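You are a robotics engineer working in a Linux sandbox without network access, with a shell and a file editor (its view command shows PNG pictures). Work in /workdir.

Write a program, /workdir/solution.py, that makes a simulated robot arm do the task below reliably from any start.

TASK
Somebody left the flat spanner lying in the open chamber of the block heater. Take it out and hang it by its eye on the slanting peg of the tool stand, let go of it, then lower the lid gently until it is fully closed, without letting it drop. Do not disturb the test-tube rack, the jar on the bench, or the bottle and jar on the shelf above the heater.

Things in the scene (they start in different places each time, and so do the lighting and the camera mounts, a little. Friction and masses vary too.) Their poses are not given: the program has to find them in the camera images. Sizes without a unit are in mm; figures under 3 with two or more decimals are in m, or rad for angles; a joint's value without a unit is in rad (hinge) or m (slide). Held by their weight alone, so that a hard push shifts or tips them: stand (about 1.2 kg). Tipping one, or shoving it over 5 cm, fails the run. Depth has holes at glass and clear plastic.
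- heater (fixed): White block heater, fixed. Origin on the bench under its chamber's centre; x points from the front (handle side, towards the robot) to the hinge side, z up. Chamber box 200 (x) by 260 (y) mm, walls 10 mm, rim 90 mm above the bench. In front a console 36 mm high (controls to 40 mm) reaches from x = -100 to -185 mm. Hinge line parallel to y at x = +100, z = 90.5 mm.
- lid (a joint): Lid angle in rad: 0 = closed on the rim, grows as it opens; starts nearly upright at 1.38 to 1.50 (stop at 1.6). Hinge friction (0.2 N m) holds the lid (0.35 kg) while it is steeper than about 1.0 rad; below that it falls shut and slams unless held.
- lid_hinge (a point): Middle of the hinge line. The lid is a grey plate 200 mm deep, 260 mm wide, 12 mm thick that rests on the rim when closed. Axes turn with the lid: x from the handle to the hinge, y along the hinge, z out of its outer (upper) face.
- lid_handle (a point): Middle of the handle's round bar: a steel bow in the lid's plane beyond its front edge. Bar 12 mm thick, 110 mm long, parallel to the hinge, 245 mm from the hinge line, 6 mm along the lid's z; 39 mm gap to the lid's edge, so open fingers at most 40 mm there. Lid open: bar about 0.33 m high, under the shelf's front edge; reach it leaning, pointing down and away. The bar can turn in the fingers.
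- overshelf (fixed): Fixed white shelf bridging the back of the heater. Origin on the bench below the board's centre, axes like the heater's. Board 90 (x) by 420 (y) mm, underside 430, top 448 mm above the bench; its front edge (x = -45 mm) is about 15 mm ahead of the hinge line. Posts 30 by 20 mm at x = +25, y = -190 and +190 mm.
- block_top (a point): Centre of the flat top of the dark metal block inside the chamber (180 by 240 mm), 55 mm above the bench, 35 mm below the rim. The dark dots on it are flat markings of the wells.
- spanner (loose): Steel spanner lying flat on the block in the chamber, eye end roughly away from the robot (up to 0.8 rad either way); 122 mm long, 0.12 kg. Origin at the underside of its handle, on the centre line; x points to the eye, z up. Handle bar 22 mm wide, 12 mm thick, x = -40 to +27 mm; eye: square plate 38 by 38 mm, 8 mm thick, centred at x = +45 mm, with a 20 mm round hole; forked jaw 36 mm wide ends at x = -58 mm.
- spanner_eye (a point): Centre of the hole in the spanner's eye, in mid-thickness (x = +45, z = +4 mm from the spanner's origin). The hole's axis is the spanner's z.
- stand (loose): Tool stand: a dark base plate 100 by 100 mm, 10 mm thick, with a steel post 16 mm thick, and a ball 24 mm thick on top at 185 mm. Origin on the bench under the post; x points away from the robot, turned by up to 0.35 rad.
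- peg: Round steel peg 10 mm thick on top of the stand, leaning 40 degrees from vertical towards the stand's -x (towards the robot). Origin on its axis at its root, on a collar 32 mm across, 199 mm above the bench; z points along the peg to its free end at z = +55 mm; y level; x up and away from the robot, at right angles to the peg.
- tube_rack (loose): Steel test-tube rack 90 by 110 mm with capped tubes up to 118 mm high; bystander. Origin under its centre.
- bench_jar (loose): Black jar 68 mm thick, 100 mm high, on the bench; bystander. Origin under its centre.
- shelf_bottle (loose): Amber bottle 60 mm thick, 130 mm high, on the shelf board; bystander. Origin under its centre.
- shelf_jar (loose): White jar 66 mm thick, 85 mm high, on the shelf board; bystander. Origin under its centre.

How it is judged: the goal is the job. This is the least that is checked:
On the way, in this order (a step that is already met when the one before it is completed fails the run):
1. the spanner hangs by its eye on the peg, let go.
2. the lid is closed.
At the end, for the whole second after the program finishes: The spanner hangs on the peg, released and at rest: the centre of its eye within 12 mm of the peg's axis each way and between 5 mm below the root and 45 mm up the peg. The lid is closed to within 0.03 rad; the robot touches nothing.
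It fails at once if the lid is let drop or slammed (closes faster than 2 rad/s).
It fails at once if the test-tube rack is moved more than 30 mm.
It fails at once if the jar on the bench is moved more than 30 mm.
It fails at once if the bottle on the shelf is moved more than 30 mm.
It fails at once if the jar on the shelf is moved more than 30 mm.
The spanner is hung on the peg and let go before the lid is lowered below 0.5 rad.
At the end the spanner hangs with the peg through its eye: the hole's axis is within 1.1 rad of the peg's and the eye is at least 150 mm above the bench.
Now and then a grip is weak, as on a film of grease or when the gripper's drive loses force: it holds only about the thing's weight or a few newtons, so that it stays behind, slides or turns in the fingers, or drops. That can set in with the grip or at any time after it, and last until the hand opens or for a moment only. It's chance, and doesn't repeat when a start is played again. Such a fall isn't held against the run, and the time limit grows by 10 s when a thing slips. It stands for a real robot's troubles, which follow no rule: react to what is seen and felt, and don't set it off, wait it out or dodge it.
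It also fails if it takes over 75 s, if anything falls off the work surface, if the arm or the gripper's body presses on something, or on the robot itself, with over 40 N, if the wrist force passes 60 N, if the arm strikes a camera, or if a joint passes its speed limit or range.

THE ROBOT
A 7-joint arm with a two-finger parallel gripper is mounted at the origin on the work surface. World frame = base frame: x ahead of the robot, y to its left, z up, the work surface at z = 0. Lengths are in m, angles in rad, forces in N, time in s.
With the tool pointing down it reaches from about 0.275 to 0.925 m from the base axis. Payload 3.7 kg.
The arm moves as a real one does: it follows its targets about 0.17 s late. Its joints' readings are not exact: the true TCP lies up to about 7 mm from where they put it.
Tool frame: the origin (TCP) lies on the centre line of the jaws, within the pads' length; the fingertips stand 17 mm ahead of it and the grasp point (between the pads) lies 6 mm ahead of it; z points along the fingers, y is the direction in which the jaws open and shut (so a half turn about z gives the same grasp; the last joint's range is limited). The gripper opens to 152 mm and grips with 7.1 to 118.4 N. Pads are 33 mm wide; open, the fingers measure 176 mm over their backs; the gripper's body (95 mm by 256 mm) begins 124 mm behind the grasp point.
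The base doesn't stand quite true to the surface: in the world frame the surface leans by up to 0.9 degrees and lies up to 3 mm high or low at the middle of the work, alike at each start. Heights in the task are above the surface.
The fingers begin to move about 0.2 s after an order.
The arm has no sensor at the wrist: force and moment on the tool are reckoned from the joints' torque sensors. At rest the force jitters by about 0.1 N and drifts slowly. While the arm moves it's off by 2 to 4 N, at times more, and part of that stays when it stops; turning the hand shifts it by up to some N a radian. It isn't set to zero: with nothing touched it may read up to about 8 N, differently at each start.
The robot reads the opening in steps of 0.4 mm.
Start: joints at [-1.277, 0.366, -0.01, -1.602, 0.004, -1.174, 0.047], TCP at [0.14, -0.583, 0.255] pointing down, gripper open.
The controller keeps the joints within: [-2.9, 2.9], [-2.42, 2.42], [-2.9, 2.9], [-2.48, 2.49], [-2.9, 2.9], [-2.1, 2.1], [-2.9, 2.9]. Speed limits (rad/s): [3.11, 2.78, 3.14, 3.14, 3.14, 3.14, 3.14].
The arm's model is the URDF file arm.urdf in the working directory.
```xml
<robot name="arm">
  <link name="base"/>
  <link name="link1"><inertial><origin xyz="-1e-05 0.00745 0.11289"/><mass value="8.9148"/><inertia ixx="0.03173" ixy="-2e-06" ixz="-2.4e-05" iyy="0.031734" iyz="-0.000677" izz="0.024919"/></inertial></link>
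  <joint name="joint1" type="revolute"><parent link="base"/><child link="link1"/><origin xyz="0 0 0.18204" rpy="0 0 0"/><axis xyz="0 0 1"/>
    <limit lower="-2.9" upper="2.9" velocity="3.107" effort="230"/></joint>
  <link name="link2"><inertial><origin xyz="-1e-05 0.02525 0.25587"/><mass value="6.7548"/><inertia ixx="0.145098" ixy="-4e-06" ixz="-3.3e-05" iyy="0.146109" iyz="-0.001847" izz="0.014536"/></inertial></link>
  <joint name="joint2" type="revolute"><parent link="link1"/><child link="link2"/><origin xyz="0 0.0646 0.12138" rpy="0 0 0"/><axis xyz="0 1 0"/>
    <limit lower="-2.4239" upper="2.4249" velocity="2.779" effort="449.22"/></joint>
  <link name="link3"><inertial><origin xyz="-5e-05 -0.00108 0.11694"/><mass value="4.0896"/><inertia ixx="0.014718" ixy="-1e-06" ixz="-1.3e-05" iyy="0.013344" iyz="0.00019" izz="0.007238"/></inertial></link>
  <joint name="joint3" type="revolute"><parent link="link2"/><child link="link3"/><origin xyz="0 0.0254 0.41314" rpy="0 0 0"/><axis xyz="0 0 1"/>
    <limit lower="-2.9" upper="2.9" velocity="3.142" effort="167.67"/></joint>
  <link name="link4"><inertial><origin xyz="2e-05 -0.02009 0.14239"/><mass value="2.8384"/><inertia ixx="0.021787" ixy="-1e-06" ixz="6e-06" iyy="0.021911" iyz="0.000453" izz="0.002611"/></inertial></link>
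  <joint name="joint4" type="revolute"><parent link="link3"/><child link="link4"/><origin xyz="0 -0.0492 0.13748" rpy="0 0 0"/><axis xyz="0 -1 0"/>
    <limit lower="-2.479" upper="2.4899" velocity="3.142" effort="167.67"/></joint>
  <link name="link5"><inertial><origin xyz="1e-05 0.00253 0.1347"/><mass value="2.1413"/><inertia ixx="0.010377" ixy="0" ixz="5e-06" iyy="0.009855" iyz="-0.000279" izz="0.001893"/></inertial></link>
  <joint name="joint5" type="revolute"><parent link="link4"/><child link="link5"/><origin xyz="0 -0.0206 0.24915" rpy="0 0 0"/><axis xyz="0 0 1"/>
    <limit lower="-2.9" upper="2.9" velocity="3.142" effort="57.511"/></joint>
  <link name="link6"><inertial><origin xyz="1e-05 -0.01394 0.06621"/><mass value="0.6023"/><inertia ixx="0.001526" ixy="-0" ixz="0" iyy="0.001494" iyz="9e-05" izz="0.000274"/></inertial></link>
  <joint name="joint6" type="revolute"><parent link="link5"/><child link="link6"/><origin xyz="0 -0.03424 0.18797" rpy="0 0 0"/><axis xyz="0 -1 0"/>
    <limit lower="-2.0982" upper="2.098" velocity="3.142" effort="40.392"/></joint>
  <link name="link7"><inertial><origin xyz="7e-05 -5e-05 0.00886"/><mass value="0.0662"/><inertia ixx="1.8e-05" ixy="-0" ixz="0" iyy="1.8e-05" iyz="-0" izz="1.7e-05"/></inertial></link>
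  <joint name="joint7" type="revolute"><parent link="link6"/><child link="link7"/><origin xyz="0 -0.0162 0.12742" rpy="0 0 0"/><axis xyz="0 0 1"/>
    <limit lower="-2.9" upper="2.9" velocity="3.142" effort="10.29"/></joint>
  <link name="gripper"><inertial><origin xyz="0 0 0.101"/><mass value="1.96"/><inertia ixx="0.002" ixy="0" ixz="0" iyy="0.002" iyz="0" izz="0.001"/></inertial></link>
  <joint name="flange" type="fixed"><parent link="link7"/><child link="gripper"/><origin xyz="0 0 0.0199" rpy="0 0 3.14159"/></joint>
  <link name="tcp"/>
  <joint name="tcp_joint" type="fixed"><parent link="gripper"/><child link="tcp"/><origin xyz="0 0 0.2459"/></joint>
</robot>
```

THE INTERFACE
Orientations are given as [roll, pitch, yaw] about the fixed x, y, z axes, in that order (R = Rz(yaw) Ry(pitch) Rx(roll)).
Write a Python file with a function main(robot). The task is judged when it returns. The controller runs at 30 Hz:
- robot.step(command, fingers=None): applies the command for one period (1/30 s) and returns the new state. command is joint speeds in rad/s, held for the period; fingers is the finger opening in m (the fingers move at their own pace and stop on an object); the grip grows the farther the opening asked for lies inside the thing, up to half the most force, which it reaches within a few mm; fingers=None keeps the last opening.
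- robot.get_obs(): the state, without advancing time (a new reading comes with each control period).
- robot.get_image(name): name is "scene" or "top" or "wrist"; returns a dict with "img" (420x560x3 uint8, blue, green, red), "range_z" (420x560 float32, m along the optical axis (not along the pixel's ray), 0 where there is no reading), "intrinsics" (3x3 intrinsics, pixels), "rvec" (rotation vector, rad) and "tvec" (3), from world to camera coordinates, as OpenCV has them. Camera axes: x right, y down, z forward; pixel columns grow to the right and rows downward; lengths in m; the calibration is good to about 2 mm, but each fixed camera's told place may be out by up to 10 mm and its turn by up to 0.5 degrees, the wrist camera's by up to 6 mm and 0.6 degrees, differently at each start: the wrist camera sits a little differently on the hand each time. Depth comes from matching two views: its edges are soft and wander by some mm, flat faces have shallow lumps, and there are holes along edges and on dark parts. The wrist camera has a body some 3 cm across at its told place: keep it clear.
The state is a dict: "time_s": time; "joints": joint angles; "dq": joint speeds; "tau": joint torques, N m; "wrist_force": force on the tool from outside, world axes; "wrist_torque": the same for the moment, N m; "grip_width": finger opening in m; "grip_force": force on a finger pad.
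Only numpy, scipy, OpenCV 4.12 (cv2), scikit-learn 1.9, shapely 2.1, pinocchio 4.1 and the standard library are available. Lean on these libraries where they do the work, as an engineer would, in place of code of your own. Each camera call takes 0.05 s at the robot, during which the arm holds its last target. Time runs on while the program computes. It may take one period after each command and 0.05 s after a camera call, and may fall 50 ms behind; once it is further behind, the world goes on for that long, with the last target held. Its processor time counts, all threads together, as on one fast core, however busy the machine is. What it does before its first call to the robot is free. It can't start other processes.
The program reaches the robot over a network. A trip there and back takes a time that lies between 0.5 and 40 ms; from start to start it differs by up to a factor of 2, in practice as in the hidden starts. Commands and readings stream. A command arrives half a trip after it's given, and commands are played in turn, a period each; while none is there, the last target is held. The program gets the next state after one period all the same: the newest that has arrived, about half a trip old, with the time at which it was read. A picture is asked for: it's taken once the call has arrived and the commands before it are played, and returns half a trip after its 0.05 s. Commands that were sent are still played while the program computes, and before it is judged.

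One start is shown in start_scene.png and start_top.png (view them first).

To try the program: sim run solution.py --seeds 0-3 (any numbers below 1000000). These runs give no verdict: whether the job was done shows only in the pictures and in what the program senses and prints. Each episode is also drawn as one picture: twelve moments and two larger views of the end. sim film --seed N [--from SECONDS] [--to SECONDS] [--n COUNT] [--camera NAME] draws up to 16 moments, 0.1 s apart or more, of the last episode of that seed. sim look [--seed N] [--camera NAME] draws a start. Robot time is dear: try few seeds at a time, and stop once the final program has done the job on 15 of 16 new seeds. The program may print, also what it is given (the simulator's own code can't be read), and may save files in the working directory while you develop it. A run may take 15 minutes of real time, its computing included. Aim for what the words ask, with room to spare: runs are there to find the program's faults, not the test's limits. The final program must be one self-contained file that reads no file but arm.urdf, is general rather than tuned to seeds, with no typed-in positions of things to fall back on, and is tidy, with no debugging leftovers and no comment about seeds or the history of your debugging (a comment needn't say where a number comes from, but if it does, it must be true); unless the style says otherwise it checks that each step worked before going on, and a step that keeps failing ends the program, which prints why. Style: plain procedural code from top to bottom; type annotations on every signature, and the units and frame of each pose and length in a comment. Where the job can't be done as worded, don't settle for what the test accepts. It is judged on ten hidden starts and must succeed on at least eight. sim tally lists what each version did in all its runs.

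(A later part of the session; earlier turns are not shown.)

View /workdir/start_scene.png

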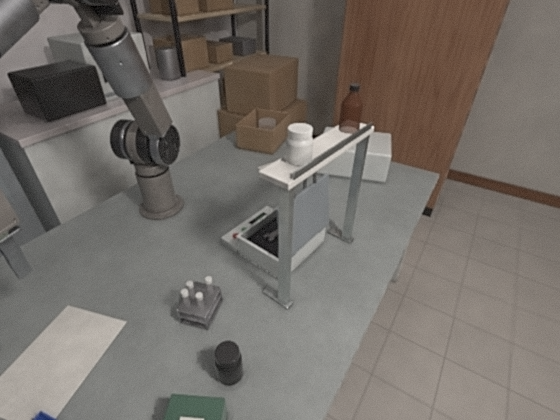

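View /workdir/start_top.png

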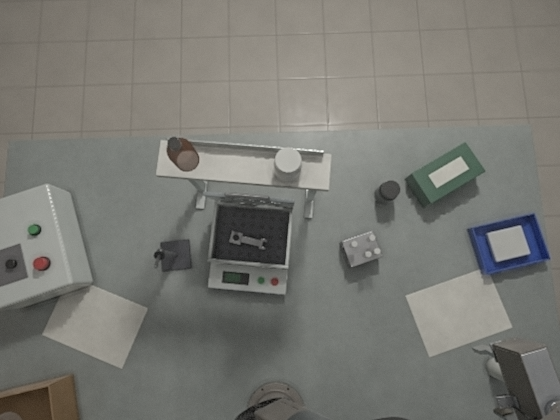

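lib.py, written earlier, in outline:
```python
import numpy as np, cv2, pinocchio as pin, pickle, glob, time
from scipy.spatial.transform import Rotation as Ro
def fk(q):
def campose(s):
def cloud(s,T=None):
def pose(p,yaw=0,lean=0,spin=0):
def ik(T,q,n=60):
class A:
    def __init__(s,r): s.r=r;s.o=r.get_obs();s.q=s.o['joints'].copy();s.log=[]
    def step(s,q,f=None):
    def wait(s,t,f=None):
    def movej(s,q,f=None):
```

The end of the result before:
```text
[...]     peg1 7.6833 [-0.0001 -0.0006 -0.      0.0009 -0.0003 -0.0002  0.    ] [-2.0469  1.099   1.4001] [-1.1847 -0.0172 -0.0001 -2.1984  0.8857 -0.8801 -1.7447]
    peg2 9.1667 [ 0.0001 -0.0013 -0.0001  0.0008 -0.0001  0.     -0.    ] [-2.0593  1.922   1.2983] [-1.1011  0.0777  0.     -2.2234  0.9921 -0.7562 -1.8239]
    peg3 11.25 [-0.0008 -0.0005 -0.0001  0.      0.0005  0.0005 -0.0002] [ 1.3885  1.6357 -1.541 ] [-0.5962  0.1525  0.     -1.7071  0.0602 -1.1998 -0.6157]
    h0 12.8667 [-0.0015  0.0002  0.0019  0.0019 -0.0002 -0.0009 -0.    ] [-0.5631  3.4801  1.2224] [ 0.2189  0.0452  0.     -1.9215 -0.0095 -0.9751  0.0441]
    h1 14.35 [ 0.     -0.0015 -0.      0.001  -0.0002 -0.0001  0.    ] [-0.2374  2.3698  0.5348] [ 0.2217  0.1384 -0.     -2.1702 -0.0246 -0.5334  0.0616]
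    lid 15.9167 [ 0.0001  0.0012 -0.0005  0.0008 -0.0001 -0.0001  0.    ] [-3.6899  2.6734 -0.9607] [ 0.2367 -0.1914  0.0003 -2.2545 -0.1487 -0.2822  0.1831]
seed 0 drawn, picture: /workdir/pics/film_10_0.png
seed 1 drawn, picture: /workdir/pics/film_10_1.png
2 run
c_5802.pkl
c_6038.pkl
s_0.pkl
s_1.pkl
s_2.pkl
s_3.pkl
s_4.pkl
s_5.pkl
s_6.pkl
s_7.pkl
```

```bash
cd /workdir; cat > an3.py <<'E'
from lib import *
for i,f in enumerate(['c_6038','c_5802']):
  d=pickle.load(open(f'data/{f}.pkl','rb'))
  if i==0:
    ims=[d[k]['wrist']['img'] for k in ('peg1','peg2','peg3','h0','h1','lid')]
    def dm(s):
        z=s['range_z'];h=cv2.applyColorMap(np.clip((z-.15)/.45*255,0,255).astype('u1'),cv2.COLORMAP_TURBO);h[z==0]=0;return h
    dd=[dm(d[k]['wrist']) for k in ('peg1','peg2','peg3','h0','h1','lid')]
    cv2.imwrite('m.png',np.vstack([np.hstack(ims[:3]),np.hstack(dd[:3]),np.hstack(ims[3:]),np.hstack(dd[3:])]))
    cv2.imwrite('m2.png',np.vstack([np.hstack([d[k]['scene']['img'] for k in ('g1','g2','h1')]),np.hstack([d['g1']['top']['img'],d['g2']['top']['img'],d['lid']['scene']['img']])]))
    pan=[]
    for k in ('g1','g2'):
      im=np.zeros((600,900,3),'u1')
      for n,col in (('scene',(0,255,0)),('top',(0,0,255))):
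        T=np.linalg.inv(fk(d[k]['obs']['joints']));Q=cloud(d[k][n],T@campose(d[k][n]))[d[k][n]['range_z']>0]
        Q=Q[(abs(Q[:,0])<.14)&(abs(Q[:,1])<.16)&(Q[:,2]<.03)&(Q[:,2]>-.4)]
        for q in Q:
            cv2.circle(im,(int(200+q[0]*1400),int(565+q[2]*1400)),1,col);cv2.circle(im,(int(650+q[1]*1400),int(565+q[2]*1400)),1,col)
      for z in np.arange(0,.41,.05):cv2.line(im,(0,int(565-z*1400)),(900,int(565-z*1400)),(90,90,90))
      for x in np.arange(-.15,.16,.05):
        for c in (200,650):cv2.line(im,(int(c+x*1400),0),(int(c+x*1400),600),(90,90,90))
      pan.append(im)
    cv2.imwrite('m3.png',np.hstack(pan))
E
python3 an3.py
```

View /workdir/m.png

View /workdir/m2.png

View /workdir/m3.png

View /workdir/pics/film_10_0.png

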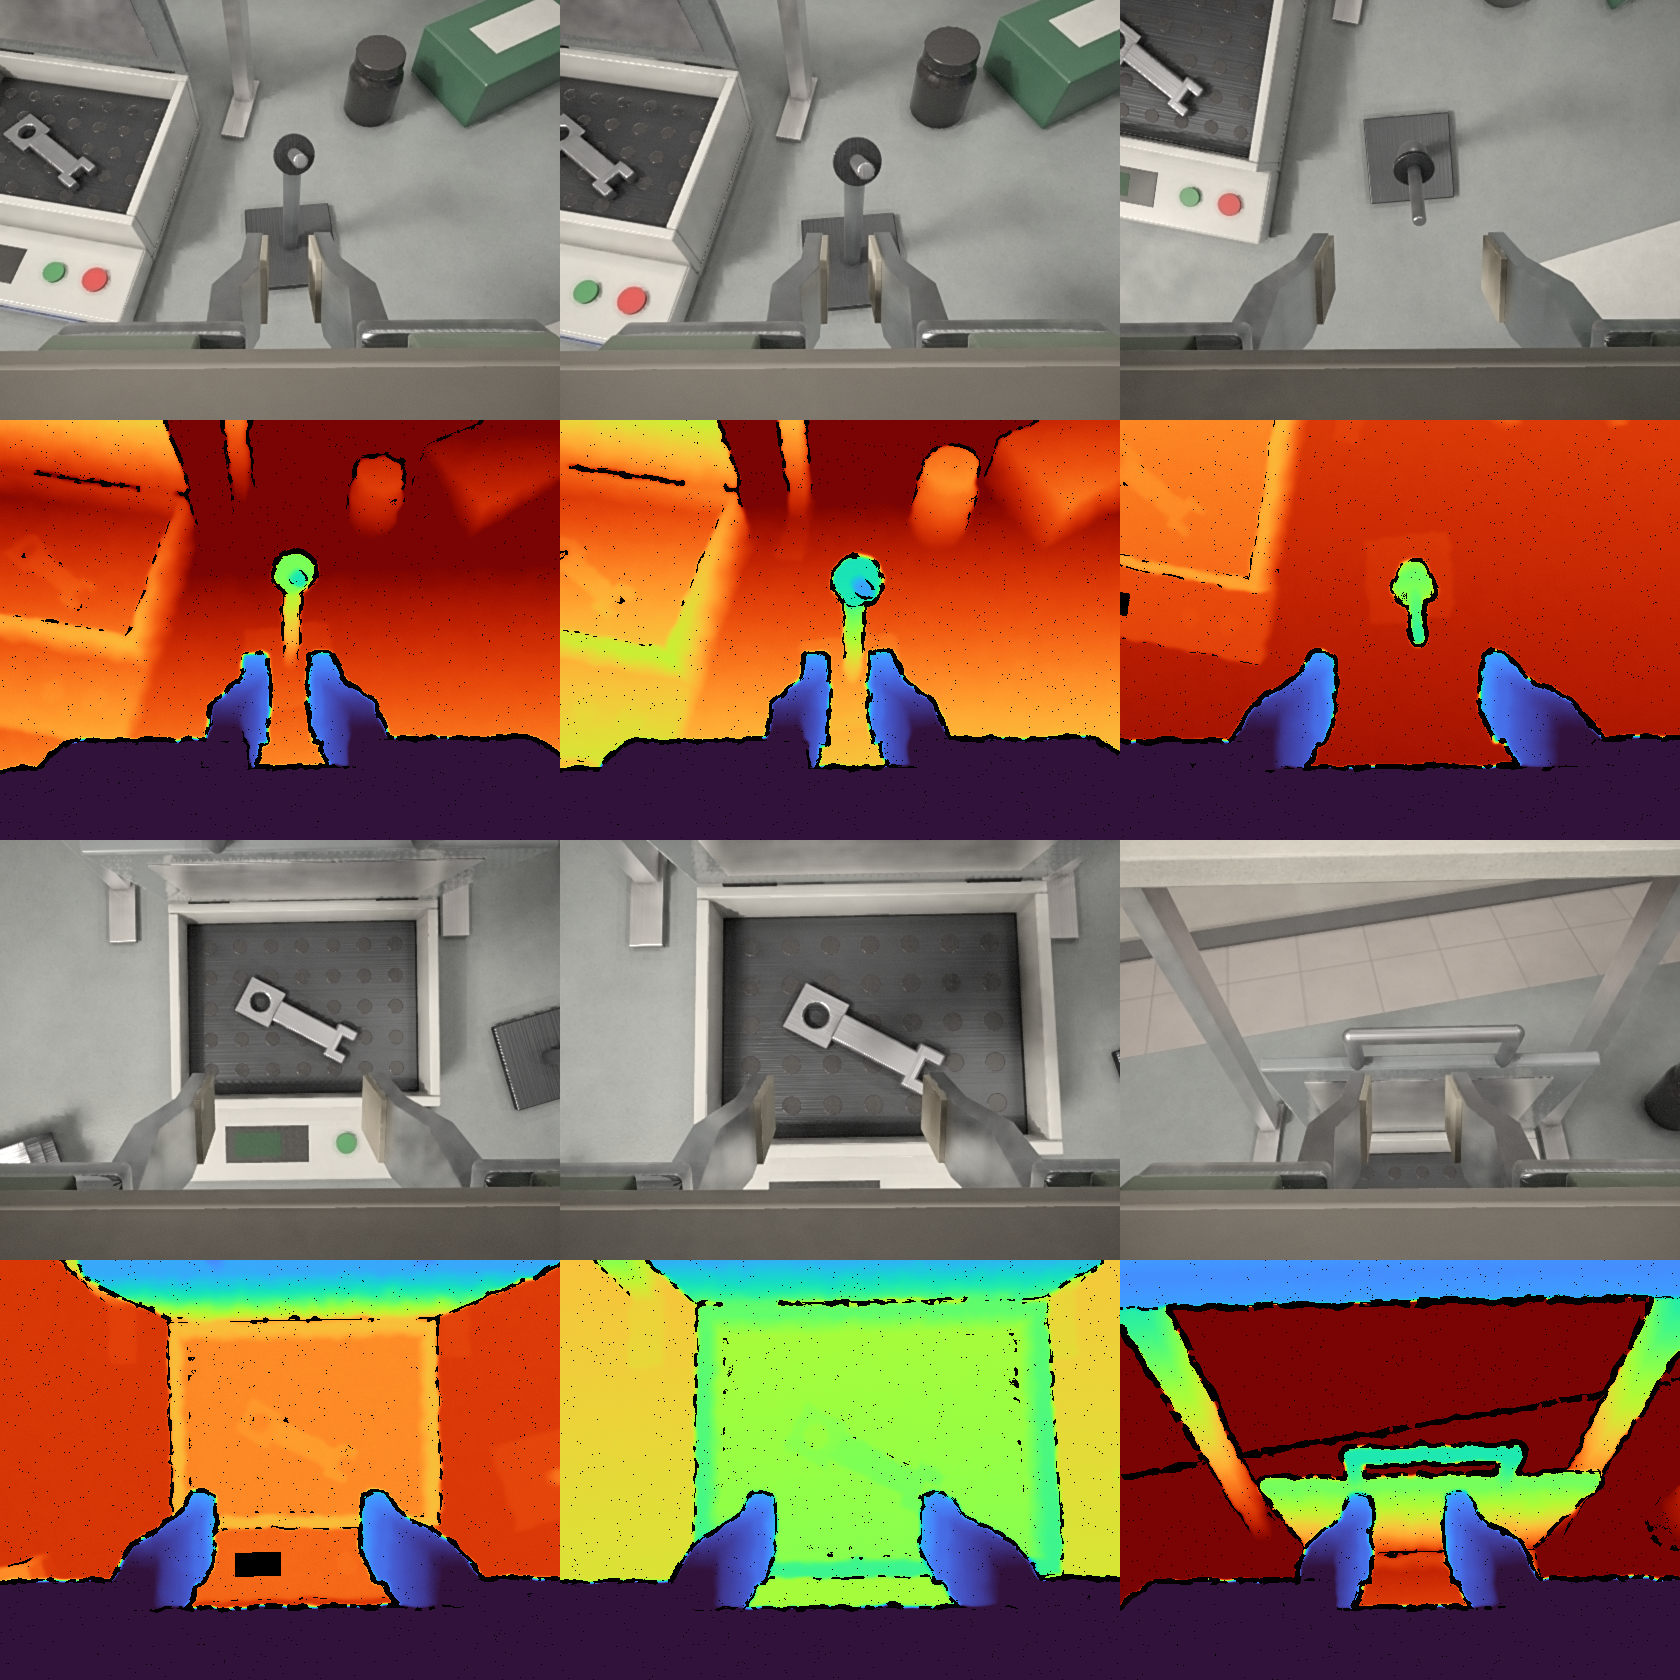

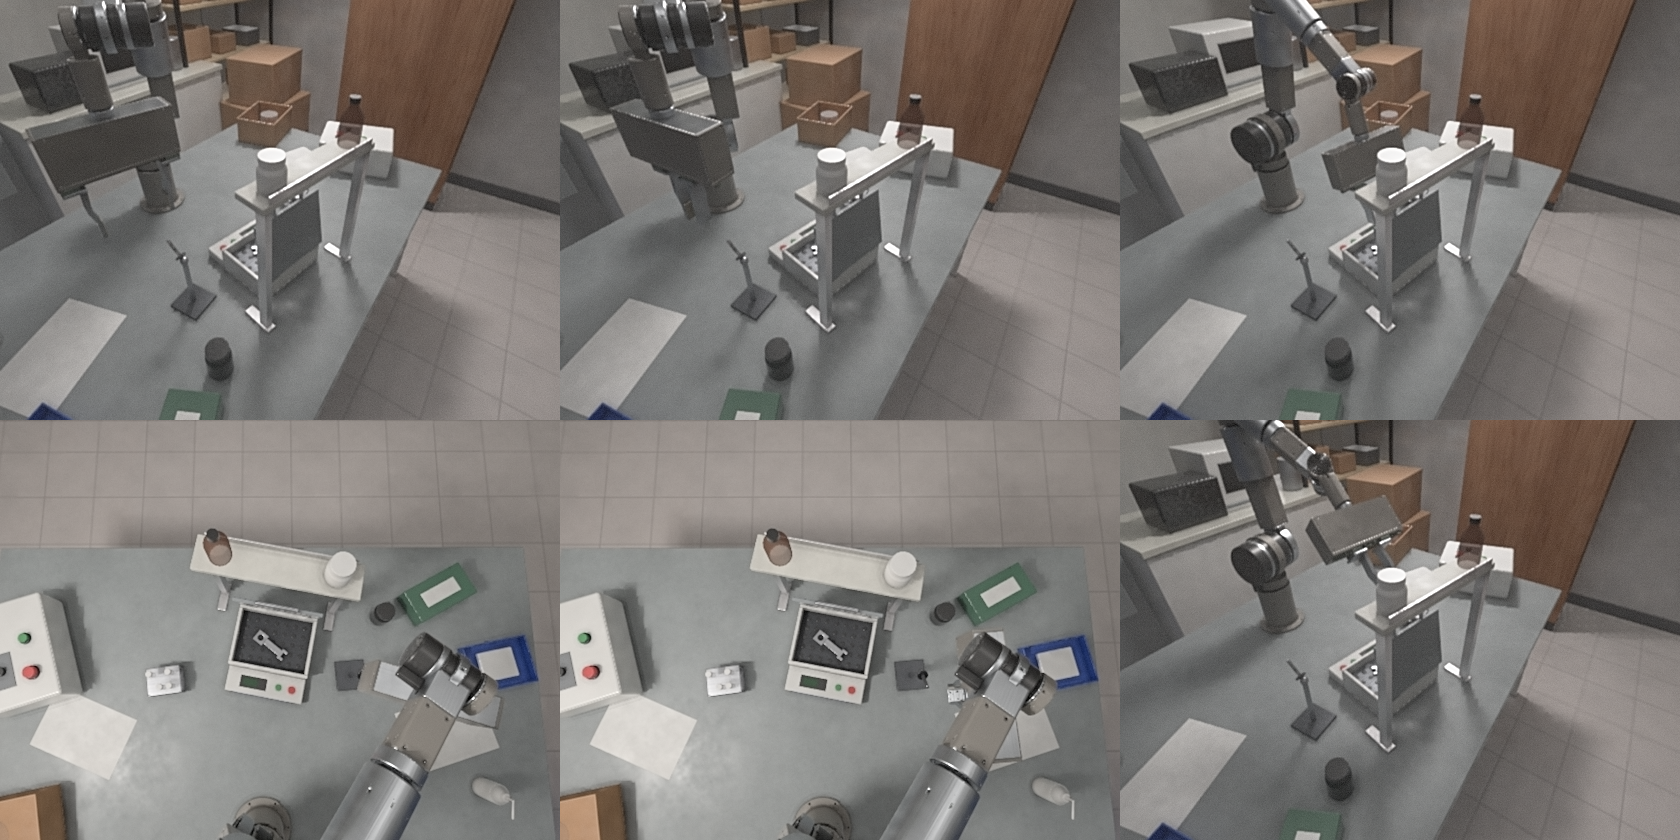

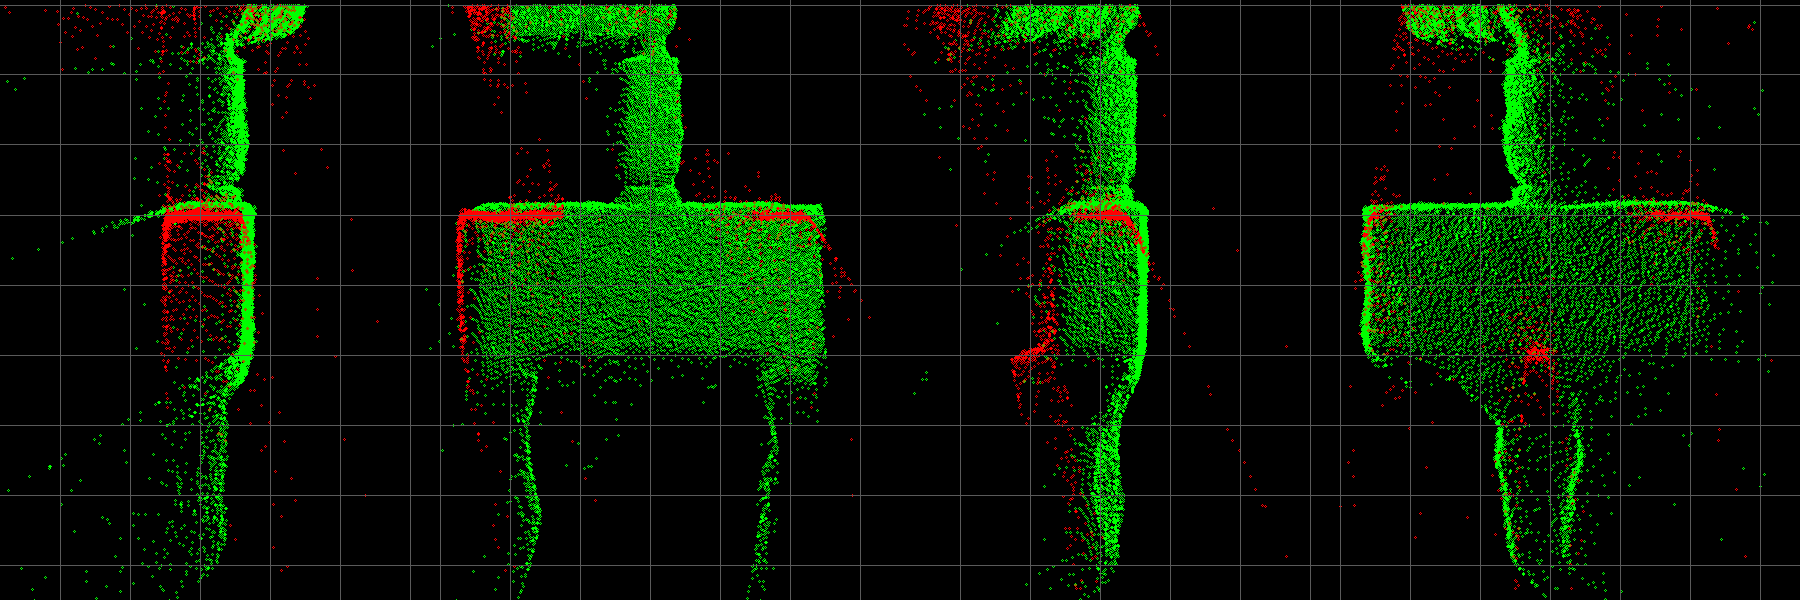

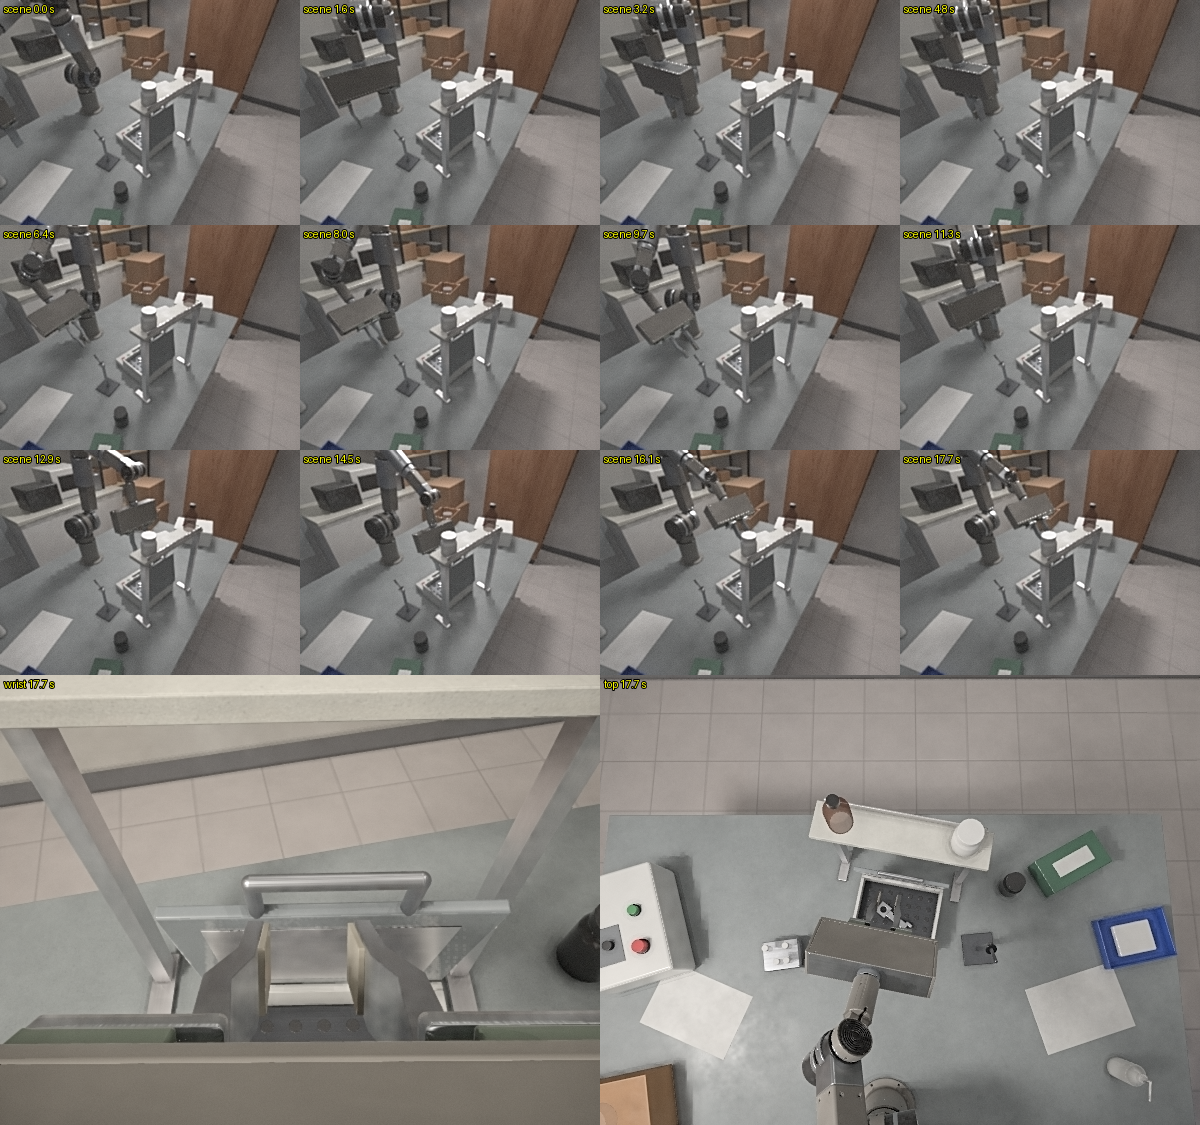

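```bash
cd /workdir; cat > an4.py <<'E'
from lib import *
rows=[]
for i,f in enumerate(['c_6038','c_5802']):
  d=pickle.load(open(f'data/{f}.pkl','rb'))
  def col(z,a,b,ok):
    h=cv2.applyColorMap(np.clip((z-a)/(b-a)*255,0,255).astype('u1'),cv2.COLORMAP_TURBO);h[~ok]=0;return h
  a=[];b=[]
  for k,(x,y,w),(lo,hi) in (('peg2',(250,115,100),(.17,.26)),('peg3',(225,100,140),(.17,.26)),('h0',(210,100,170),(.045,.075)),('start',(70,220,120),(.24,.29))):
    s=d[k]['wrist'];z=cloud(s)[...,2]
    a.append(cv2.resize(s['img'][y:y+w,x:x+w],(420,420),interpolation=cv2.INTER_CUBIC));b.append(cv2.resize(col(z,lo,hi,s['range_z']>0)[y:y+w,x:x+w],(420,420),interpolation=0))
  rows+=[np.hstack(a),np.hstack(b)]
cv2.imwrite('m.png',np.vstack(rows))
L=d['log'];t=np.array([o['time_s'] for q,o in L]);f=np.array([o['wrist_force'] for q,o in L]);qc=np.array([q for q,o in L]);qm=np.array([o['joints'] for q,o in L])
for i in range(0,60,3):print(round(t[i],2),qc[i,[0,5,6]],qm[i,[0,5,6]],f[i])
for i in range(220,280,3):print(round(t[i],2),fk(qc[i])[:3,3],fk(qm[i])[:3,3],f[i],L[i][1]['grip_width'])
print([round(o['grip_width'],3) for q,o in L[45:100:2]])
E
python3 an4.py
```

View /workdir/m.png

```text
0.27 [-1.2768 -1.1738  0.0465] [-1.2772 -1.1737  0.0468] [-0.4872 -2.8239 -0.6316]
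0.37 [-1.2546 -1.1806  0.0331] [-1.2772 -1.1737  0.0468] [-0.2125 -2.8579 -0.5894]
0.47 [-1.1801 -1.2032 -0.012 ] [-1.2738 -1.1737  0.0428] [-2.3912 -3.1975 -1.0333]
0.57 [-1.0561 -1.241  -0.0871] [-1.2422 -1.1837  0.0194] [-3.4259 -4.4821 -1.1156]
0.67 [-0.9087 -1.2859 -0.1763] [-1.1655 -1.2081 -0.0296] [-3.0552 -4.4539 -3.4049]
0.77 [-0.7733 -1.3271 -0.2583] [-1.0474 -1.2434 -0.101 ] [ 1.7151 -3.4258 -0.315 ]
0.87 [-0.6806 -1.3554 -0.3145] [-0.9104 -1.2838 -0.181 ] [ 3.9395 -0.693  -0.7778]
0.97 [-0.6426 -1.3669 -0.3374] [-0.7855 -1.3203 -0.2522] [5.2965 2.8451 1.8596]
1.07 [-0.6394 -1.3679 -0.3394] [-0.699  -1.3457 -0.3007] [5.5579 4.6201 0.0435]
1.17 [-0.6394 -1.3679 -0.3394] [-0.6576 -1.358  -0.3245] [3.7534 4.1569 1.1491]
1.27 [-0.6394 -1.3679 -0.3394] [-0.6454 -1.3634 -0.334 ] [ 1.6348  1.562  -0.0197]
1.37 [-0.6394 -1.3679 -0.3394] [-0.6435 -1.3657 -0.3374] [0.6859 0.4726 1.4192]
1.47 [-0.6394 -1.3679 -0.3394] [-0.6434 -1.3667 -0.3386] [0.9406 0.2682 0.5041]
1.57 [-0.6394 -1.3679 -0.3394] [-0.6429 -1.3673 -0.339 ] [1.2867 0.2281 0.4968]
1.83 [-0.6394 -1.3679 -0.3392] [-0.6404 -1.3677 -0.3393] [-0.0894 -0.0017 -0.5362]
1.93 [-0.6394 -1.3679 -0.3305] [-0.6398 -1.3677 -0.3393] [ 0.9786  0.0157 -0.0917]
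2.03 [-0.6394 -1.3679 -0.2968] [-0.6395 -1.3677 -0.3391] [1.1673 0.8103 0.6124]
2.13 [-0.6394 -1.3679 -0.2298] [-0.6393 -1.3677 -0.3211] [ 0.2305 -0.0281 -1.1357]
2.23 [-0.6394 -1.3679 -0.1283] [-0.6393 -1.3677 -0.28  ] [ 2.1756  0.2436 -0.9184]
2.33 [-0.6394 -1.3679  0.0027] [-0.6393 -1.3677 -0.2088] [ 1.1862  0.3379 -1.376 ]
8.1 [ 0.3786 -0.3074  0.2569] [ 0.3666 -0.3098  0.2713] [-2.1316  1.2919  2.8769] 0.021948
8.2 [ 0.3869 -0.3075  0.2472] [ 0.371  -0.3113  0.2679] [-1.9261  2.4484  1.9377] 0.021948
8.3 [ 0.3941 -0.3072  0.238 ] [ 0.3783 -0.3109  0.2591] [-0.8924  0.3533  1.4287] 0.021948
8.4 [ 0.3987 -0.3069  0.2315] [ 0.3865 -0.3097  0.2481] [-0.8719  2.9363 -0.178 ] 0.021948
8.5 [ 0.4006 -0.3067  0.2288] [ 0.3935 -0.3082  0.2385] [-0.4851  1.6451  0.9232] 0.021948
8.6 [ 0.4007 -0.3067  0.2286] [ 0.398  -0.307   0.2322] [-0.9644  2.845   0.3167] 0.021948
8.7 [ 0.4007 -0.3067  0.2286] [ 0.4002 -0.3066  0.2297] [-1.4716  1.302   0.5735] 0.021948
8.8 [ 0.4007 -0.3067  0.2286] [ 0.4008 -0.3069  0.2295] [-1.4484  2.6738  0.8622] 0.021948
8.9 [ 0.4007 -0.3067  0.2286] [ 0.4009 -0.3072  0.2295] [-1.8696  2.2478  1.8549] 0.021948
9.0 [ 0.4007 -0.3067  0.2286] [ 0.401  -0.3072  0.2295] [-1.9779  2.2913  1.3636] 0.021948
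9.1 [ 0.4007 -0.3067  0.2286] [ 0.401  -0.3072  0.2295] [-2.0232  2.2199  1.2148] 0.021948
9.28 [ 0.4007 -0.3067  0.2286] [ 0.4009 -0.3072  0.2295] [-1.8734  2.3446  1.2497] 0.021948
9.38 [ 0.4016 -0.3058  0.2291] [ 0.4009 -0.3072  0.2295] [-2.1302  2.1854  1.3678] 0.021948
9.48 [ 0.4047 -0.3025  0.231 ] [ 0.4011 -0.307   0.2295] [-1.7749  1.3835  1.4159] 0.021948
9.58 [ 0.4101 -0.2963  0.2346] [ 0.4014 -0.3044  0.228 ] [-3.2139  3.212   0.2393] 0.036084
9.68 [ 0.4166 -0.2879  0.2399] [ 0.4039 -0.2994  0.2289] [-0.647   1.8639  0.3647] 0.057659999999999996
9.78 [ 0.4221 -0.2794  0.2466] [ 0.4093 -0.2933  0.2328] [-3.4027  0.0828 -0.3554] 0.075888
9.88 [ 0.4257 -0.2736  0.255 ] [ 0.4154 -0.2852  0.2381] [-1.8378  1.8508 -0.5607] 0.079608
9.98 [ 0.4275 -0.2727  0.2655] [ 0.4207 -0.2772  0.2448] [-1.1859  1.3718 -0.773 ] 0.07998
10.08 [ 0.4287 -0.2772  0.2784] [ 0.4243 -0.2718  0.253 ] [0.9536 1.2617 0.3619] 0.07998
[0.153, 0.153, 0.15, 0.138, 0.124, 0.109, 0.094, 0.08, 0.064, 0.049, 0.036, 0.032, 0.031, 0.03, 0.03, 0.03, 0.03, 0.03, 0.03, 0.03, 0.03, 0.03, 0.03, 0.03, 0.03, 0.03, 0.03, 0.03]
```

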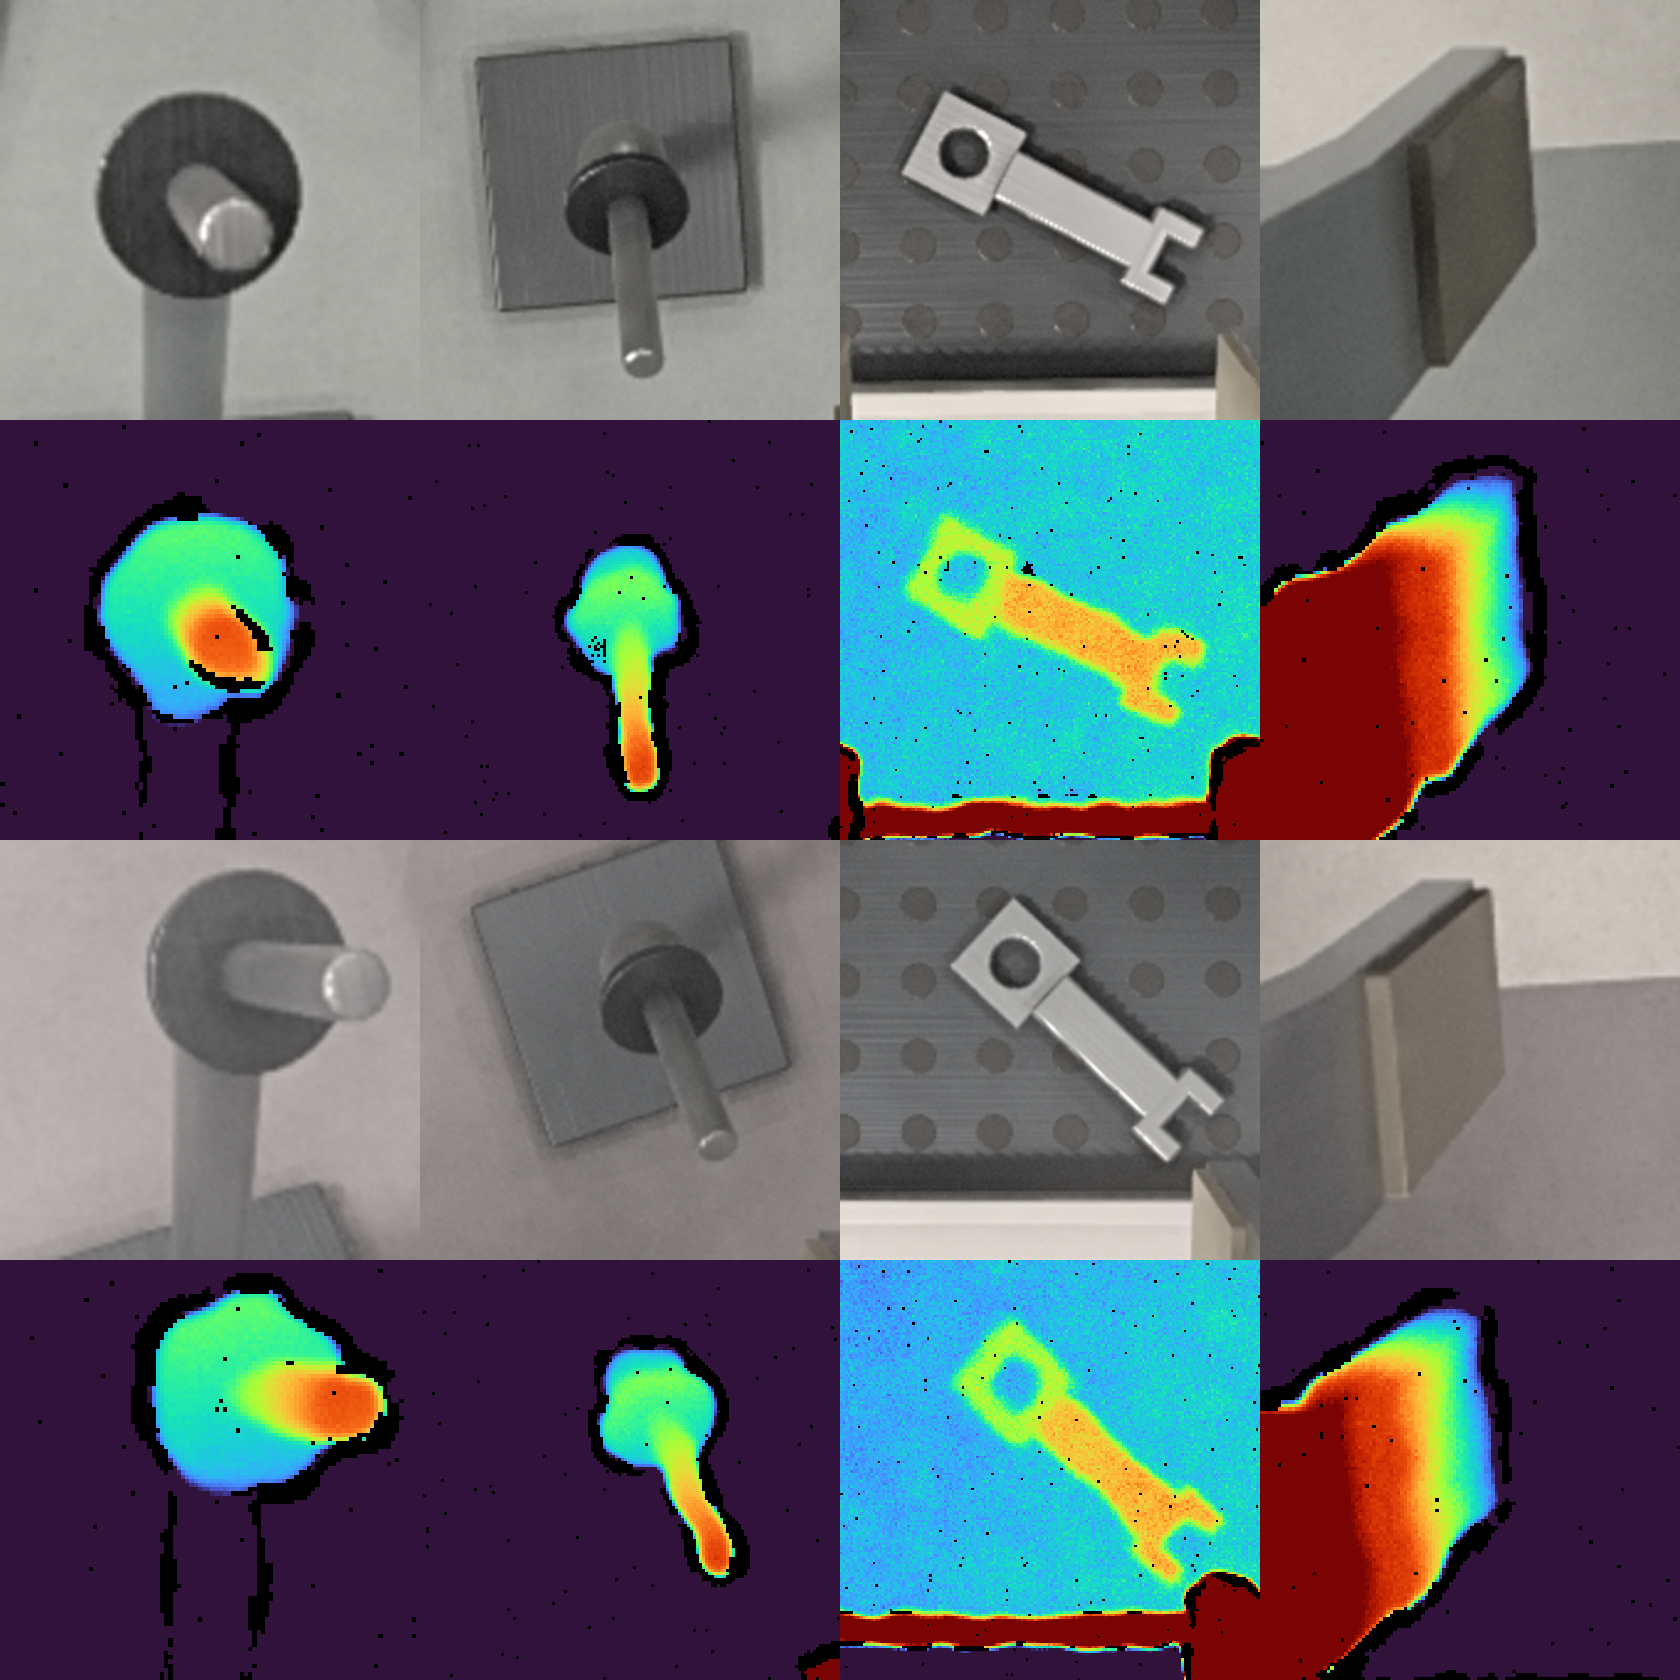

